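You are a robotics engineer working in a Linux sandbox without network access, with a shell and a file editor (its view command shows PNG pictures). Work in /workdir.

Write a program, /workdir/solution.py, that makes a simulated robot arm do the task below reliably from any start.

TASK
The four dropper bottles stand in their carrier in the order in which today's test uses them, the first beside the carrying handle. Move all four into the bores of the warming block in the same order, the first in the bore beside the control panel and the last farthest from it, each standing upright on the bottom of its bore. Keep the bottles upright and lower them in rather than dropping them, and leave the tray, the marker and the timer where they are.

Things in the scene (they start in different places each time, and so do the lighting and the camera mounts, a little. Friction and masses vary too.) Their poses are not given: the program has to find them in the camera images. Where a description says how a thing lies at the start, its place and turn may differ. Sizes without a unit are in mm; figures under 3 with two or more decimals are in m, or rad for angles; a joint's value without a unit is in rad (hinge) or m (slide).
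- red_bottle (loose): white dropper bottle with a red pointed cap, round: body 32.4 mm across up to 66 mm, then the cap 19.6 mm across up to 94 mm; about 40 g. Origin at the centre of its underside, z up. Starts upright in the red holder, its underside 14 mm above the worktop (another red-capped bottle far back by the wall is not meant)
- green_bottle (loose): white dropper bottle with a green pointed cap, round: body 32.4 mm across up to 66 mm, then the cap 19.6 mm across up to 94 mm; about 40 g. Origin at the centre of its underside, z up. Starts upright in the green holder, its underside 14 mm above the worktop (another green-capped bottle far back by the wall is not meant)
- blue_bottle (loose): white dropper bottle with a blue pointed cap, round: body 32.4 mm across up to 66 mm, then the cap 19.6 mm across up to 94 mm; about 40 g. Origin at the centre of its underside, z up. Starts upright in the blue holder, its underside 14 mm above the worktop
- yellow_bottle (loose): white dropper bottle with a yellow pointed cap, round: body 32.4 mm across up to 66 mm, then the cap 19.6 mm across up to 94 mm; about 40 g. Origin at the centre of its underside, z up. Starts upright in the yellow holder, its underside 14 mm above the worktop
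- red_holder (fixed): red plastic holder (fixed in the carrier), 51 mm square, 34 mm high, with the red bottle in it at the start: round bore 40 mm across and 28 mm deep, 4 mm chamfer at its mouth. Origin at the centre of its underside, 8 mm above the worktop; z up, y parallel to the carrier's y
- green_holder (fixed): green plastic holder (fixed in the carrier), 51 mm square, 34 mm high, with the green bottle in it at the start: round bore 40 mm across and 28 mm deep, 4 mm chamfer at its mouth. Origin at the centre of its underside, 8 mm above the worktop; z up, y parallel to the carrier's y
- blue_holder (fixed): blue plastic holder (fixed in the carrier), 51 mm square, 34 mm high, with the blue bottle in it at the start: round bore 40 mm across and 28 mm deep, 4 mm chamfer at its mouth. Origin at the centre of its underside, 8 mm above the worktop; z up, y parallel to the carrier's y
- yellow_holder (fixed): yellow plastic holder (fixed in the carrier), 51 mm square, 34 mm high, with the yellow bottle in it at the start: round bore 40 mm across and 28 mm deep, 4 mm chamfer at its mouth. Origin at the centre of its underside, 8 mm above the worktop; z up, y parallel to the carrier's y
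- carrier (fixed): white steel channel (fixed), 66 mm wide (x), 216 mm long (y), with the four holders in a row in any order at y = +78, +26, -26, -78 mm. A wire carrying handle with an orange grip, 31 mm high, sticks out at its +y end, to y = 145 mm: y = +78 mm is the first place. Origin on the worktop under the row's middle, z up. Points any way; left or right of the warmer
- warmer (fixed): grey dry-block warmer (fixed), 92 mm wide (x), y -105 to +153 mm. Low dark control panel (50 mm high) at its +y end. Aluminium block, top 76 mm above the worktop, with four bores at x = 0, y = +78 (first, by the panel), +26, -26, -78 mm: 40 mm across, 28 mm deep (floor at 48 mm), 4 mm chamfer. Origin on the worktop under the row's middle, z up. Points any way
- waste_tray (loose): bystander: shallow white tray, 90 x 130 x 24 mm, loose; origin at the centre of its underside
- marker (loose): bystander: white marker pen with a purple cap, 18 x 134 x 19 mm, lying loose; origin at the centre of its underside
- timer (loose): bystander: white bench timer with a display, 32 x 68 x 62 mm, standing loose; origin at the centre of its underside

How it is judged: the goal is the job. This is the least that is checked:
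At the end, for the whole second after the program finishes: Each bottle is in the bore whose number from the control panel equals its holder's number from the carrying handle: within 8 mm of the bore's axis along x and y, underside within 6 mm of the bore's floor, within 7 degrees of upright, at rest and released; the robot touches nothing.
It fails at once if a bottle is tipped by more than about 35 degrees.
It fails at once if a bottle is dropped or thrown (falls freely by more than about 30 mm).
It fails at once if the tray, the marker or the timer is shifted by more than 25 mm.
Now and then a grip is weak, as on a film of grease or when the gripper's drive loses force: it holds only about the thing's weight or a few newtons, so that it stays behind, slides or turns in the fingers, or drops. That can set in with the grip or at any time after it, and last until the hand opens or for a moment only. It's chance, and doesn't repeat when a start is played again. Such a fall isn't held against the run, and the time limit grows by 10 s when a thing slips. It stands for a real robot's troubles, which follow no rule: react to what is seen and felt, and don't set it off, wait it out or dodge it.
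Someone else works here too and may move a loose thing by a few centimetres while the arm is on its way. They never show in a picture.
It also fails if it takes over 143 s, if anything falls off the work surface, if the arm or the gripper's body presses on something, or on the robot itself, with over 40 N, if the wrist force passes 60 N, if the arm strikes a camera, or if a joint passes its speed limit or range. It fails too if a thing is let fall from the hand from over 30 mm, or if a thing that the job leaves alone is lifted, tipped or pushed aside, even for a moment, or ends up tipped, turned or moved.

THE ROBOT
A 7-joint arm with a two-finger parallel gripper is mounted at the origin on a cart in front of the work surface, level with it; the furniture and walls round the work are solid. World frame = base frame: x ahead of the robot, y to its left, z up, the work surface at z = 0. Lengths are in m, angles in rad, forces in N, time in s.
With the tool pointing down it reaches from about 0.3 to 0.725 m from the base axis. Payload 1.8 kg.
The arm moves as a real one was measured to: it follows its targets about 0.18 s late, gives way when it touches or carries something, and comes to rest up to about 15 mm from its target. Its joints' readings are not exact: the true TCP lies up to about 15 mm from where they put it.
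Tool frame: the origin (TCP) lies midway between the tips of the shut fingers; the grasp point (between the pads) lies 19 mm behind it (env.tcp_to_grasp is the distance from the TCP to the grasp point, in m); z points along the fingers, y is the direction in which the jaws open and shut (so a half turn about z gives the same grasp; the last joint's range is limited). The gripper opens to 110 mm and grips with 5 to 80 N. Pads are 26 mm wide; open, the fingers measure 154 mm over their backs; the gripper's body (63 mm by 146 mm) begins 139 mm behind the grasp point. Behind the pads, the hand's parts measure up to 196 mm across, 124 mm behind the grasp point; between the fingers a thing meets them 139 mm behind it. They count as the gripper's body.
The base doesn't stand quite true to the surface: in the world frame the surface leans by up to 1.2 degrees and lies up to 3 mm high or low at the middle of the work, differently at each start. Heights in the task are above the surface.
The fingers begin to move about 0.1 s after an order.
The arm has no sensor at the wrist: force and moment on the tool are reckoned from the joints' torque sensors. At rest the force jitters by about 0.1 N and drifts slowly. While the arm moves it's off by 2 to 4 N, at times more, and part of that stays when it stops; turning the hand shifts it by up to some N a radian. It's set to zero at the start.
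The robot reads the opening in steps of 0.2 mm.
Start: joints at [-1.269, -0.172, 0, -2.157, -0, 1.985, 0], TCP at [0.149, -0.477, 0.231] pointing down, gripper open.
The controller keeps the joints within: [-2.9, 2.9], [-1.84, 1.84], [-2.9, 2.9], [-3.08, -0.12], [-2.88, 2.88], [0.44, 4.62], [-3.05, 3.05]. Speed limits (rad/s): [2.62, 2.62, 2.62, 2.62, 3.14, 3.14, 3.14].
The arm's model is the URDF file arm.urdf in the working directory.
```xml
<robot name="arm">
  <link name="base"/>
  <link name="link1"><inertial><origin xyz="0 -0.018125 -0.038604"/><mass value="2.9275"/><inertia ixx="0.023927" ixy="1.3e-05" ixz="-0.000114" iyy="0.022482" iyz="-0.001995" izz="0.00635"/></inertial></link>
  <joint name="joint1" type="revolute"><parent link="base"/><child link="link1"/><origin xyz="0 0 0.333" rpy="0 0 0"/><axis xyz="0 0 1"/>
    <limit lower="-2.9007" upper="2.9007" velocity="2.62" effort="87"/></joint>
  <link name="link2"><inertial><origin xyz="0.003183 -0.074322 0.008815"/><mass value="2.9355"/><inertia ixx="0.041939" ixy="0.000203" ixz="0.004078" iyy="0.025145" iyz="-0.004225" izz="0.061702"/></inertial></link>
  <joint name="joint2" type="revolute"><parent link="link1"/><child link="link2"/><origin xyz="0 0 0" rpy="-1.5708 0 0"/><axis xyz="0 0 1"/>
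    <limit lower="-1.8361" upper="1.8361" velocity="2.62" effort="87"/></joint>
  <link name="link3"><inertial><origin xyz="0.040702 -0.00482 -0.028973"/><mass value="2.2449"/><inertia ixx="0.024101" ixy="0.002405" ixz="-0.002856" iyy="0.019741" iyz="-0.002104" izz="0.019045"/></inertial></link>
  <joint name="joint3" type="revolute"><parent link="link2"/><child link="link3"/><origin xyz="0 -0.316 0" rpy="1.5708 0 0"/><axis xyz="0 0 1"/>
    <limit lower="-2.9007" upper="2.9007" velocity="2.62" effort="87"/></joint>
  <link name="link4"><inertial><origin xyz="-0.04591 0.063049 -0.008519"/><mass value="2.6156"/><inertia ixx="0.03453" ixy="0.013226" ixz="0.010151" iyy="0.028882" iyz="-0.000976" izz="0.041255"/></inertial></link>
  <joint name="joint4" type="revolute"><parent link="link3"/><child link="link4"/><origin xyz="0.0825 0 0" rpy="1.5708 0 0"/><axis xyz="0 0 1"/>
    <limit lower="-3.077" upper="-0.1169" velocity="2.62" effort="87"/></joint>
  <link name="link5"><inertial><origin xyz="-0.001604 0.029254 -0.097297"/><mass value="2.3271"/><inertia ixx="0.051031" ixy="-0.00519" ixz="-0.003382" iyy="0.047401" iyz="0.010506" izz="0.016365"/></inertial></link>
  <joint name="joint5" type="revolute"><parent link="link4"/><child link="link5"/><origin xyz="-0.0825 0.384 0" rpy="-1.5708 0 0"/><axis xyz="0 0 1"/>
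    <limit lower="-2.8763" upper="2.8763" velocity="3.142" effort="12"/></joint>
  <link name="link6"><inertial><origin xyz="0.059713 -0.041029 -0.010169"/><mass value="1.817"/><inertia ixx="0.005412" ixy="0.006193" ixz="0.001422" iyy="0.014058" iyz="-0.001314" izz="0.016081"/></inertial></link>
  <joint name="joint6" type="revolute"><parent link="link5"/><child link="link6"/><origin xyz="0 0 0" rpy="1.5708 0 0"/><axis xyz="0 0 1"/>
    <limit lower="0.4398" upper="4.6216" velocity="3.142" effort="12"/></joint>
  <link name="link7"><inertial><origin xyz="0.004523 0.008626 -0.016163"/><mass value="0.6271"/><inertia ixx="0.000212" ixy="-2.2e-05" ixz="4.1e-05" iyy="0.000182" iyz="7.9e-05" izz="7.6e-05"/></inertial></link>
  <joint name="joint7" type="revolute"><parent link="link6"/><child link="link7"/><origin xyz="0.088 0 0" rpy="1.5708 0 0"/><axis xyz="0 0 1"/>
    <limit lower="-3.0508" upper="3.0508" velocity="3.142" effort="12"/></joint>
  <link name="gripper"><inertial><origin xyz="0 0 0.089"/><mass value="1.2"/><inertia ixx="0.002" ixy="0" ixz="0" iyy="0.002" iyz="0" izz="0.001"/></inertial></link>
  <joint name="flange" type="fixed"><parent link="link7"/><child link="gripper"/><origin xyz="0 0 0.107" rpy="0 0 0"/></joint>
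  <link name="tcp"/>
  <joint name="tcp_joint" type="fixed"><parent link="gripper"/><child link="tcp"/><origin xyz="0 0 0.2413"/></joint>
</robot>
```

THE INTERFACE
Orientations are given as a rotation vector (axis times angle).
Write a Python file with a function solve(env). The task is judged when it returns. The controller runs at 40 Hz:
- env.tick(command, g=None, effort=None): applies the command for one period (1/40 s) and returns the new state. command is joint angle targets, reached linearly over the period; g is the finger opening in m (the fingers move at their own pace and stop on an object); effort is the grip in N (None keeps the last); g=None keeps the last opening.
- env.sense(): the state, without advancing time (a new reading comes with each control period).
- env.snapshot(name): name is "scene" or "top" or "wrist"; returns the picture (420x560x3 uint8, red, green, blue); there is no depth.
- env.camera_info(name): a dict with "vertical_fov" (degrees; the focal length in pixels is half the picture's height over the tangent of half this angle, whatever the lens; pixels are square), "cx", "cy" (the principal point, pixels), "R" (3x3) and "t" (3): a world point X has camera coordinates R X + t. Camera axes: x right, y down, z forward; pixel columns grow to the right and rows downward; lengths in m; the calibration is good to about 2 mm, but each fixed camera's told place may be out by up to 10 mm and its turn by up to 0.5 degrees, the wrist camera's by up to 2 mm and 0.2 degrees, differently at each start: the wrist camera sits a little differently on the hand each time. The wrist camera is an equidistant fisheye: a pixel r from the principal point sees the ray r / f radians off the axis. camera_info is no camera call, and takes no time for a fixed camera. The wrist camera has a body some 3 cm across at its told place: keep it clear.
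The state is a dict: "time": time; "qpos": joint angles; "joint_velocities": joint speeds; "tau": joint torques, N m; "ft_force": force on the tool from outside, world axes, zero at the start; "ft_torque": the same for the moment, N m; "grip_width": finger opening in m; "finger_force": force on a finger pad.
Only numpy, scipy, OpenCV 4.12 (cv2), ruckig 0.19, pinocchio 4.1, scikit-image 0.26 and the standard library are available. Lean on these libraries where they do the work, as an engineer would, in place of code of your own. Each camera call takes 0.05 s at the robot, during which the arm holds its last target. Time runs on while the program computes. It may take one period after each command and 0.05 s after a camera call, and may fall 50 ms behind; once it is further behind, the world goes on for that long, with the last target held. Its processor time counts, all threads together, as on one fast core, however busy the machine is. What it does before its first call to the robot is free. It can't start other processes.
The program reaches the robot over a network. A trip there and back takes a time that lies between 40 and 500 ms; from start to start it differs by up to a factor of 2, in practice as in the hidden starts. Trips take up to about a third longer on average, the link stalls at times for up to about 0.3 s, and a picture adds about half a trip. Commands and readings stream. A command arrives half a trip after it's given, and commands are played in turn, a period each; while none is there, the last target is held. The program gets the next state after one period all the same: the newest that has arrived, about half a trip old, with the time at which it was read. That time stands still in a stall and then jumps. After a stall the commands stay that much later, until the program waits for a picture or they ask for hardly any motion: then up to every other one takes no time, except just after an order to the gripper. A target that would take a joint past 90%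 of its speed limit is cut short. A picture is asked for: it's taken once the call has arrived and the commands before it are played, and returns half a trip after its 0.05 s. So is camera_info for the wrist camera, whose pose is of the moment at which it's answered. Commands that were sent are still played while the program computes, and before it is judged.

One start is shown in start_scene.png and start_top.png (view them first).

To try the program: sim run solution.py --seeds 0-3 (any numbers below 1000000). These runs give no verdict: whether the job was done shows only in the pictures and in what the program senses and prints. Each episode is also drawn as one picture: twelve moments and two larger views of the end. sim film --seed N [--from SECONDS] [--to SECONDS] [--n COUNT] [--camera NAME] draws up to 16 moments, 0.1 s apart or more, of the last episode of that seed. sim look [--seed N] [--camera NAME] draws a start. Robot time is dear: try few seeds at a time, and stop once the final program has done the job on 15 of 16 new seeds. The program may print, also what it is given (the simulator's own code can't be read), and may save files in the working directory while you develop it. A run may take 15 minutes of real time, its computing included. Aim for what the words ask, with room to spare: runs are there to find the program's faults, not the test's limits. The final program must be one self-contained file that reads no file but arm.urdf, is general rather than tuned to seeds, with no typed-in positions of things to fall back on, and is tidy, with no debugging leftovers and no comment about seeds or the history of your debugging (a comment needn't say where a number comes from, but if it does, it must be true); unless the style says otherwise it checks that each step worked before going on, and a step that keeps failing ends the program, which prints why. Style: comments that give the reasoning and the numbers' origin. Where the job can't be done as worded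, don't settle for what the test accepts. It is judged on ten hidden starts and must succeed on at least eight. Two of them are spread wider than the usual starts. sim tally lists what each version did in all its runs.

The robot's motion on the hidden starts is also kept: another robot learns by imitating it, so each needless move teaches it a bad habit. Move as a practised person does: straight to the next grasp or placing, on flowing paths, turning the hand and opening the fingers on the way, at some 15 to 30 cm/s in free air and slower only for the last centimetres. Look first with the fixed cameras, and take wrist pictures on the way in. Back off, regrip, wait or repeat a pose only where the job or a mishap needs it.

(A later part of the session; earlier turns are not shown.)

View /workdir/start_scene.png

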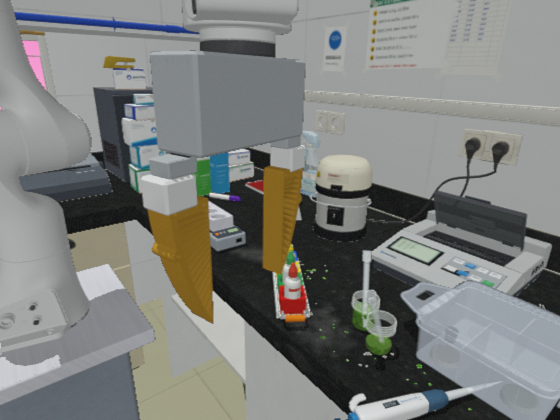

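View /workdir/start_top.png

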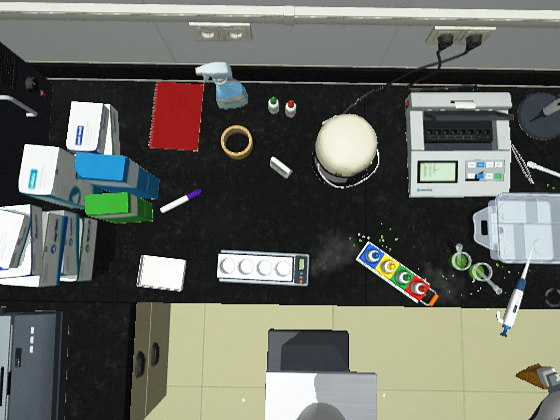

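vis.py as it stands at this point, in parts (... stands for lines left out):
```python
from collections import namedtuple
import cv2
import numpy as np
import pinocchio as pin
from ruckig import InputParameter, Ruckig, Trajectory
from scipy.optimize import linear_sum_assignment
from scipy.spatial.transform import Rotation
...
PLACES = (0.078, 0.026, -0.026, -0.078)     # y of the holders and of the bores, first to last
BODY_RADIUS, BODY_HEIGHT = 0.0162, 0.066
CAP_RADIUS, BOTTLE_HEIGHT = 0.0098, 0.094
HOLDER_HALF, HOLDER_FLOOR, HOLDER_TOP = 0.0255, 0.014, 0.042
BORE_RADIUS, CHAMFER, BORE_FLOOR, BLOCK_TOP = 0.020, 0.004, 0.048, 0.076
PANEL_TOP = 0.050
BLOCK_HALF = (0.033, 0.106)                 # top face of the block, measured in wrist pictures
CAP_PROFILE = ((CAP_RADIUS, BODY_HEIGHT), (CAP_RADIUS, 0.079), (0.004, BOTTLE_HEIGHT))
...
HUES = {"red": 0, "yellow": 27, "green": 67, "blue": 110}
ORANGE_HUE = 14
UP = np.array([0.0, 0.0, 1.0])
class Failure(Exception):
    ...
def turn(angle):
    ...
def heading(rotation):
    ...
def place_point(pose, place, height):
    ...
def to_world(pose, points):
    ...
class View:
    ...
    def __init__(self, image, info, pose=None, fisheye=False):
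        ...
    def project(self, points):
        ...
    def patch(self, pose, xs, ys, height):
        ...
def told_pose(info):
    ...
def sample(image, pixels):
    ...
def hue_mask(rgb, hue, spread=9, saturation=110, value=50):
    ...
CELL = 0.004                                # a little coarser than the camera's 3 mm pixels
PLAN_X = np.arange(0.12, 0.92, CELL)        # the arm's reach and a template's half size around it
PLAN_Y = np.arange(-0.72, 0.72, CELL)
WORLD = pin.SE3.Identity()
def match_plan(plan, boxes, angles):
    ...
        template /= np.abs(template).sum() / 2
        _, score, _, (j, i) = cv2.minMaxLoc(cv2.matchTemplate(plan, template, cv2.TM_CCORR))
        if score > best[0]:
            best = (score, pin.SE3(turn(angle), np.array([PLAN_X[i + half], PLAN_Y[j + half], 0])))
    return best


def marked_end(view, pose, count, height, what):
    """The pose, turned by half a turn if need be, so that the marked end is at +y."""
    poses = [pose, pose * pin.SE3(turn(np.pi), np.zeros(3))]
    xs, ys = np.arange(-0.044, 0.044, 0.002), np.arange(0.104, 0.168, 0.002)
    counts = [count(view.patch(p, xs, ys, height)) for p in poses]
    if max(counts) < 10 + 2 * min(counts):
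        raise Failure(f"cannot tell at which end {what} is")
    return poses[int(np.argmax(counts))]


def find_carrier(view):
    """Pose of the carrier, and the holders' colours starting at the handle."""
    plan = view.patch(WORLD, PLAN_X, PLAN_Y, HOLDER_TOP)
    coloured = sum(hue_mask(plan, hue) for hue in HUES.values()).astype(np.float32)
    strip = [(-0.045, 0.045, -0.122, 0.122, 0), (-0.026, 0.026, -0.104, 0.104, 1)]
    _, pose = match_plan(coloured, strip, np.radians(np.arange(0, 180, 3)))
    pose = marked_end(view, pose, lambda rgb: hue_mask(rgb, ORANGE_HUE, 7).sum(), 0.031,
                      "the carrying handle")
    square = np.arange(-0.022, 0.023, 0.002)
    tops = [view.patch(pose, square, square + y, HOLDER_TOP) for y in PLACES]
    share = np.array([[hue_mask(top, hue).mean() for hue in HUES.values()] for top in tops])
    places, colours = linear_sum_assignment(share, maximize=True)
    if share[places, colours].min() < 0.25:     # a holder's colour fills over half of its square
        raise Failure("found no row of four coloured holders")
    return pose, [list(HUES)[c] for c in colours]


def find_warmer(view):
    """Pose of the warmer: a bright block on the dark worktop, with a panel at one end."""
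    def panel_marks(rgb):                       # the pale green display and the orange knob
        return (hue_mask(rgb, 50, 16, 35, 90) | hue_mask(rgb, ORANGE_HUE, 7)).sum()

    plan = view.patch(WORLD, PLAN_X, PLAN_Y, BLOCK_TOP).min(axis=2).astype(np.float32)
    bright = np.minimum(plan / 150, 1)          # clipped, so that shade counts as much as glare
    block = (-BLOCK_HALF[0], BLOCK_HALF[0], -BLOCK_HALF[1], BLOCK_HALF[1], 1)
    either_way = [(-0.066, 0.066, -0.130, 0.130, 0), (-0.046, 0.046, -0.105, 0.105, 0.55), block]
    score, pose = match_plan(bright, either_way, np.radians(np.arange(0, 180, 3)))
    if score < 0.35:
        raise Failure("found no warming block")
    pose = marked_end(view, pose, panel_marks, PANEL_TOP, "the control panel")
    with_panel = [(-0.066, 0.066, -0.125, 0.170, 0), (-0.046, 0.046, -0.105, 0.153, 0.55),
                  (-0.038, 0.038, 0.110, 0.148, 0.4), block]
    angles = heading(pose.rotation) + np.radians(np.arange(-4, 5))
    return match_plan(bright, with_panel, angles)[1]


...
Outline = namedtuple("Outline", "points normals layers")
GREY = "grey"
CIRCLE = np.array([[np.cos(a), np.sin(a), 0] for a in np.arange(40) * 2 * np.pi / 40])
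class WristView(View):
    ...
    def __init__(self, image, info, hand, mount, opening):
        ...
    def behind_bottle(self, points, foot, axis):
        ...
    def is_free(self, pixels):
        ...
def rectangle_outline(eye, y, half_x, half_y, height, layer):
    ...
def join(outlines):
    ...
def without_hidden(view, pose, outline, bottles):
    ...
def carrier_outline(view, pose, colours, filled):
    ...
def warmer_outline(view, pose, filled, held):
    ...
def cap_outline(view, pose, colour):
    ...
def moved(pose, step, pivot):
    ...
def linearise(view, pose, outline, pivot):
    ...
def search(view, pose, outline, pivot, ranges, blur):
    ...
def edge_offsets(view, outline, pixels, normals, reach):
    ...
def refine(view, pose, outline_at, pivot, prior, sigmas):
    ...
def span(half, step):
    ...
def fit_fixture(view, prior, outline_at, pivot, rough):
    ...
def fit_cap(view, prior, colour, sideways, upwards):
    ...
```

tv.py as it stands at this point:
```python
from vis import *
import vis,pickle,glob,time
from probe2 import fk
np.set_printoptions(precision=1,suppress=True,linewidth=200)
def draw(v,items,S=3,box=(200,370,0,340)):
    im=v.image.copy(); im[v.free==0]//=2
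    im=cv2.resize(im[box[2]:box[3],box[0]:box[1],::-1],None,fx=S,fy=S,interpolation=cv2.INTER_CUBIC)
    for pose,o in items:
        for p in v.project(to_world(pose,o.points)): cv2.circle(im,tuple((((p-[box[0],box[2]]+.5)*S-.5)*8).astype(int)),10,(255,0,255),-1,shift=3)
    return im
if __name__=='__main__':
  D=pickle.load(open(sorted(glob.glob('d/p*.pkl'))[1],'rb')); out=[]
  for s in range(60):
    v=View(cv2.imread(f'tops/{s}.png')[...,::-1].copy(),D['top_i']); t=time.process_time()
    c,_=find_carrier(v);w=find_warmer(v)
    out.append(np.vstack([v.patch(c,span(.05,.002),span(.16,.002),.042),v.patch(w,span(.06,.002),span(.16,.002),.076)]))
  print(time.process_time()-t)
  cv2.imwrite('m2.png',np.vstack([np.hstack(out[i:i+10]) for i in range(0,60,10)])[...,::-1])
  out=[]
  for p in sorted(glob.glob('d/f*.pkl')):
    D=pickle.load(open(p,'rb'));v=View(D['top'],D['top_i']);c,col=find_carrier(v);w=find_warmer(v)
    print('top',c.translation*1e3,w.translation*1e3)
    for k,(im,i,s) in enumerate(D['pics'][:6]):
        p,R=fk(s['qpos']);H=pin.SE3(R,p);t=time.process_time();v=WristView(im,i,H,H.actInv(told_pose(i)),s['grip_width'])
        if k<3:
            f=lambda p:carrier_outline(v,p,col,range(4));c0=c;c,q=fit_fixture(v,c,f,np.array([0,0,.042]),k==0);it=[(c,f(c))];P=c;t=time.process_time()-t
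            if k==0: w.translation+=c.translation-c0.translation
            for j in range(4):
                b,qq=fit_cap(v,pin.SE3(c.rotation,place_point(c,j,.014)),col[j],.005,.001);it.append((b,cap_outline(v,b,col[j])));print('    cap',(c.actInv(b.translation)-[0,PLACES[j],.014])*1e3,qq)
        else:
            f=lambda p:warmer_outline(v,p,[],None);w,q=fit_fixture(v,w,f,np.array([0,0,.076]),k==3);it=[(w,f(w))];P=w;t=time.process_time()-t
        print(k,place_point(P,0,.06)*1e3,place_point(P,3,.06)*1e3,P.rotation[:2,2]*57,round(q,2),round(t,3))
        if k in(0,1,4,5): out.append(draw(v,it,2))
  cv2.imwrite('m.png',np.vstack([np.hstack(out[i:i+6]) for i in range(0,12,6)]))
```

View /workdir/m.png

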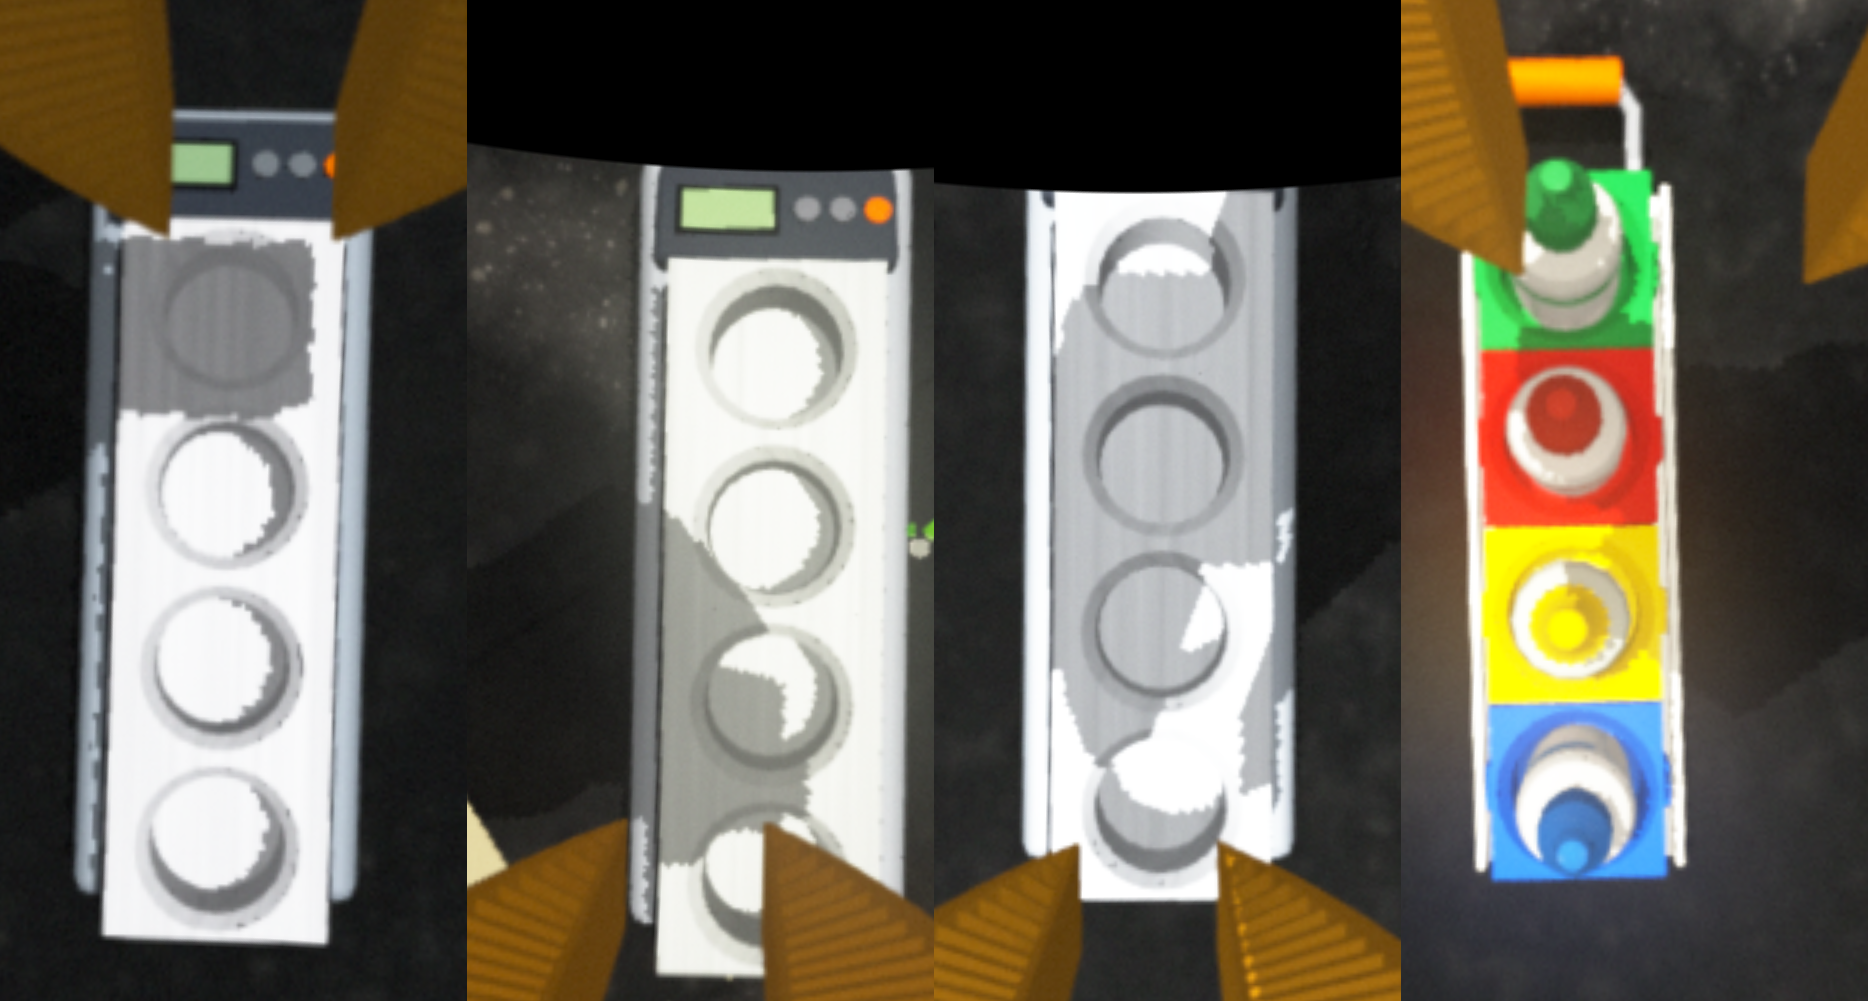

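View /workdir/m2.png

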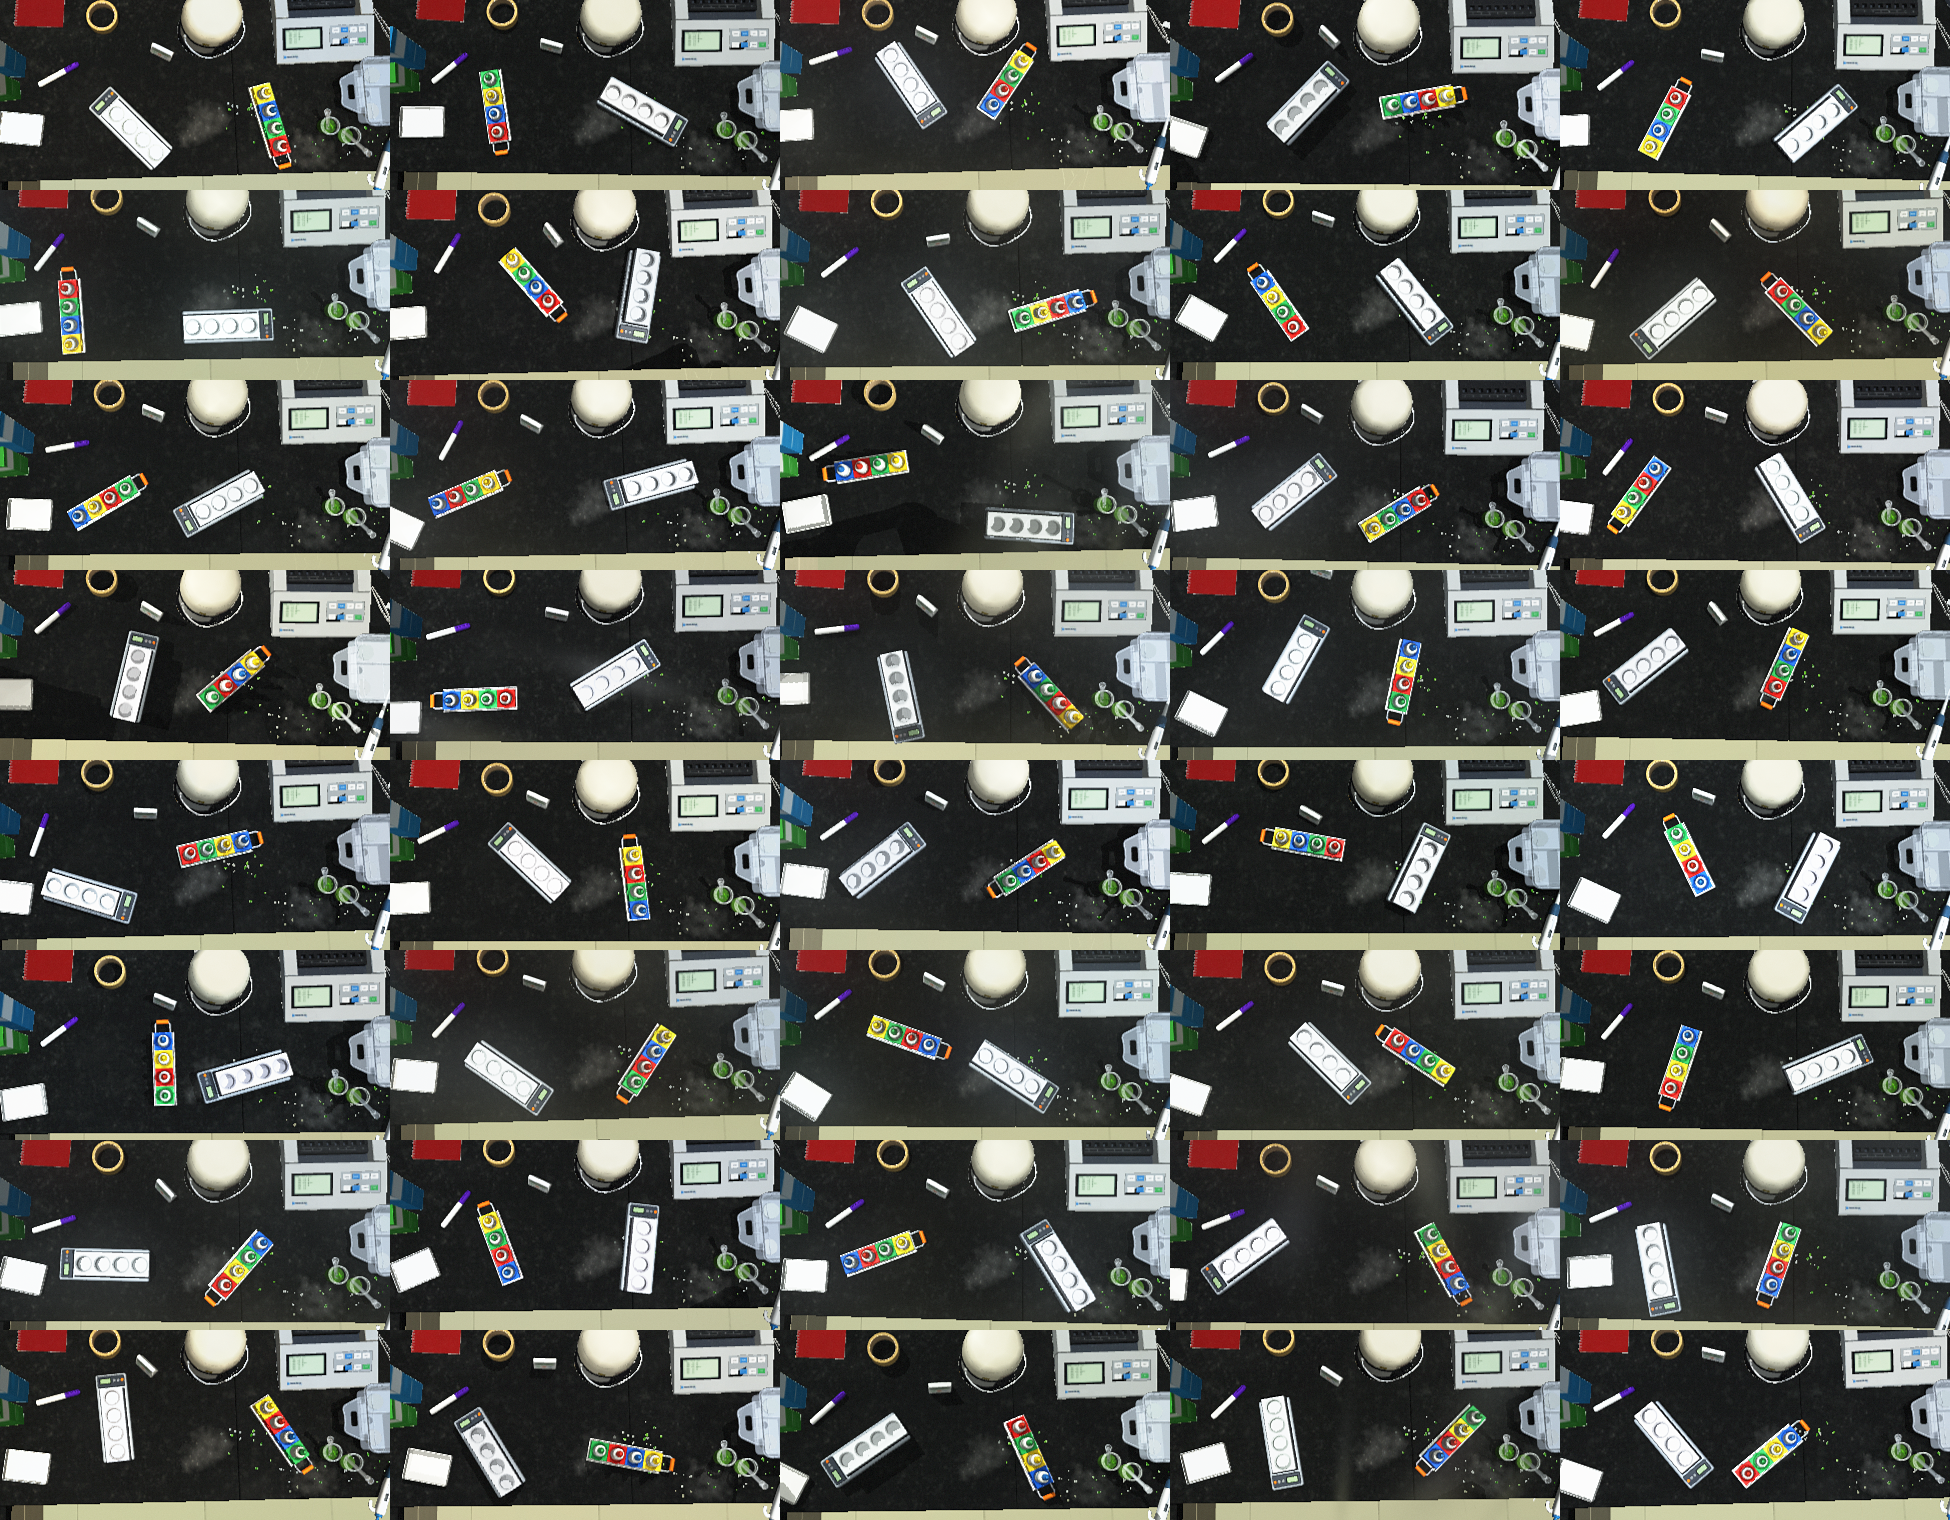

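```bash
cd /workdir; python - <<'E'
s=open('vis.py').read()
a=s.index('def marked_end');b=s.index('def find_carrier')
s=s[:a]+'''def marked_end(view, pose, mark, height, what):
    """The pose, turned by half a turn if need be, so that the marked end is at +y.

    `mark` scores a patch beyond one end of the row, from 0 (nothing) to about 1.
    """
    poses = [pose, pose * pin.SE3(turn(np.pi), np.zeros(3))]
    xs, ys = np.arange(-0.060, 0.060, 0.002), np.arange(0.070, 0.190, 0.002)
    scores = [mark(view.patch(p, xs, ys, height)) for p in poses]
    DBG.append(sorted(scores))
    if abs(scores[0] - scores[1]) < 0.1:
        raise Failure(f"cannot tell at which end {what} is")
    return poses[int(np.argmax(scores))]


def handle_mark(patch):
    """How much of the orange grip (some 40 x 14 mm, or 140 cells) the patch holds."""
    return hue_mask(patch[15:45, 25:45], ORANGE_HUE, 7).sum() / 140


def panel_mark(patch):
    """Likeness to the dark panel with its green display and orange knob, drawn in 2 mm cells."""
    panel = np.full((38, 16, 3), (65, 70, 80), np.uint8)
    panel[3:18, 4:12] = (185, 220, 160)
    panel[32:37, 6:11] = (255, 130, 20)
    panel = cv2.GaussianBlur(panel, (0, 0), 0.8)
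    # Matched on yellowness, in which the grey and white parts around it are blank.
    patch, panel = (p[..., :2].max(axis=2).astype(np.float32) - p[..., 2] for p in (patch, panel))
    panel -= panel.mean()
    gain = cv2.matchTemplate(patch, panel, cv2.TM_CCORR) / (panel ** 2).sum()
    return (np.clip(2 * gain, 0, 1) * cv2.matchTemplate(patch, panel, cv2.TM_CCOEFF_NORMED)).max()


'''+s[b:]
s=s.replace('''lambda rgb: hue_mask(rgb, ORANGE_HUE, 7).sum(), 0.031,
                      "the''','''handle_mark, 0.031, "the''')
a=s.index('    def panel_marks');b=s.index('    plan = view.patch(WORLD, PLAN_X, PLAN_Y, BLOCK_TOP)')
s=s[:a]+s[b:];s=s.replace('panel_marks','panel_mark').replace('WORLD = ','DBG = []\nWORLD = ')
open('vis.py','w').write(s)
E
sed -i 's/^  print(time.process_time()-t)/  print(time.process_time()-t,(np.array(DBG).reshape(-1,4).T*100).astype(int))/' tv.py; rm m.png m2.png; python tv.py
```

View /workdir/m.png

View /workdir/m2.png

```text
0.41118110499999716 [[  0   0   0   0   0   0   0   0   0   0   0   0   0   0   0   0   0   0   0   0   0   0   0   0   0   0   0   0   0   0   0   0   0   0   0   0   0   0   0   0   0   0   0   0   0   0   0   0   0
    0   0   0   0   0   0   0   0   0   0   0]
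 [112 108 108 100 103 103 105 112 112 106 105 108 105 109 109 103 103 111 104 104 109 106  87 105  72 107 105 104 104 108 103 100  82 107 112 100 103 107 112 105 102 106 110 107 106 105 100 107 109
  107 102 107 101  97 101 107 105 107 109 102]
 [  5  10   0   1   1   0   1   0   6   0  22   0   1   0   1   4   0   0  27   1   0   1   8   2   1   0   0   0   0   0   2   0   1   2   0  34   0   1   0   6   5   0   1   1   5   0   1   9   0
    1  56   0   1   0   1   1   5   0   0   0]
 [ 93  94  92  93  93  90  90  92  92  91  94  94  89  90  93  93  91  91  94  92  91  89  92  90  92  88  93  91  94  91  91  87  89  91  92  91  91  90  92  92  90  89  92  92  93  91  92  91  88
   92  92  92  93  91  88  90  93  92  92  92]]
top [ 552. -228.    0.] [620. 236.   0.]
    cap [ 0.3  1.4 -0.1] 0.45
    cap [ 0.3 -1.  -0.2] 0.575
    cap [ 1.4 -0.3 -0.2] 0.675
    cap [ 0.7 -1.1 -0.4] 1.0
0 [ 561.9 -313.1   62.8] [ 546.3 -157.9   63.6] [-0.  -0.3] 0.78 0.22
    cap [ 0.4 -1.1  0. ] 0.6
    cap [ 0.1 -1.2 -0.3] 0.65
    cap [ 0.5 -1.5 -0.3] 0.625
    cap [ 0. -0.  0.] 0.0
1 [ 561.5 -312.6   62.7] [ 545.8 -157.4   63.6] [-0.  -0.3] 0.66 0.106
    cap [ 1.4  0.1 -0.2] 0.55
    cap [ 1.2 -0.9 -0.2] 0.5
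    cap [ 1.6  0.2 -0.2] 0.5
    cap [ 0.9  1.5 -0.2] 0.475
2 [ 563.8 -311.4   66. ] [ 548.  -156.2   66.5] [-0.1 -0.2] 0.81 0.109
3 [545.7 247.1  67.9] [700.3 226.4  69.8] [-0.7  0. ] 0.86 0.282
4 [544.3 247.1  64.9] [698.9 226.3  65.9] [-0.4  0. ] 0.66 0.074
5 [542.6 245.4  60.4] [697.2 224.5  61.3] [-0.3 -0. ] 0.4 0.068
top [576. 180.   0.] [ 468. -156.    0.]
    cap [1.  0.8 0. ] 0.55
    cap [-0.1 -1.9 -0.1] 0.425
    cap [ 0.6 -0.1 -0.4] 0.8
    cap [ 0.2 -1.8  0. ] 0.45
0 [565.1  87.7  69.5] [615.  235.5  69.9] [-0.2 -0.1] 0.88 0.226
    cap [-0.8 -0.2 -0.2] 0.5517241379310345
    cap [ 0.3 -1.6 -0.2] 0.425
    cap [ 0.5 -0.2 -0.7] 0.975
    cap [ 0.9 -0.8 -0.1] 0.65
1 [564.5  88.1  68.2] [614.6 235.9  68.9] [-0.2 -0.2] 0.86 0.107
    cap [ 0.  0. -0.] 0.0
    cap [-0.4  0.  -0. ] 0.65
    cap [-0.2 -0.2 -0.2] 0.5806451612903226
    cap [-0.6 -1.  -0.2] 0.625
2 [565.3  89.3  68.5] [615.3 237.   69.2] [-0.2 -0.2] 0.75 0.099
3 [ 522.2 -114.4   62.8] [ 437.7 -245.5   64.4] [0.4 0.5] 0.85 0.195
4 [ 522.4 -113.3   64.7] [ 437.9 -244.5   66.6] [0.4 0.5] 0.95 0.07
5 [ 520.6 -114.2   63.5] [ 436.2 -245.4   66.1] [0.6 0.8] 0.79 0.07
top [ 532. -244.    0.] [592. 148.   0.]
    cap [ 0.7 -3.7  0.1] 0.3
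    cap [ 1.8  0.6 -0.1] 0.525
    cap [ 0.7 -0.2 -0.2] 0.65
    cap [ 0.6  1.8 -0.3] 0.65
0 [ 570.8 -321.8   62.8] [ 486.2 -190.8   60.9] [-0.4  0.6] 0.81 0.206
    cap [ 1.8  0.2 -0.1] 0.5
    cap [-0.7  0.2 -0.1] 0.5
    cap [ 0.2  0.4 -0.2] 0.55
    cap [-0.  0. -0.] 0.0
1 [ 570.9 -321.2   63.4] [ 486.1 -190.3   61.3] [-0.4  0.6] 0.7 0.103
    cap [ 0.3  1.  -0.1] 0.425
    cap [-0.4  0.6 -0.2] 0.5
    cap [ 0.3  1.3 -0.3] 0.65
    cap [ 1.1  0.3 -0.1] 0.5
2 [ 572.1 -318.7   63.4] [ 487.1 -187.9   61.6] [-0.4  0.5] 0.86 0.109
3 [621.5  67.7  57.2] [573.5 216.1  57.4] [-0.  -0.1] 0.66 0.282
4 [621.1  67.7  58.9] [572.9 216.   59.4] [ 0.  -0.2] 0.63 0.078
5 [621.5  68.4  62.7] [570.3 215.8  63.6] [ 0.  -0.3] 0.6 0.08
```

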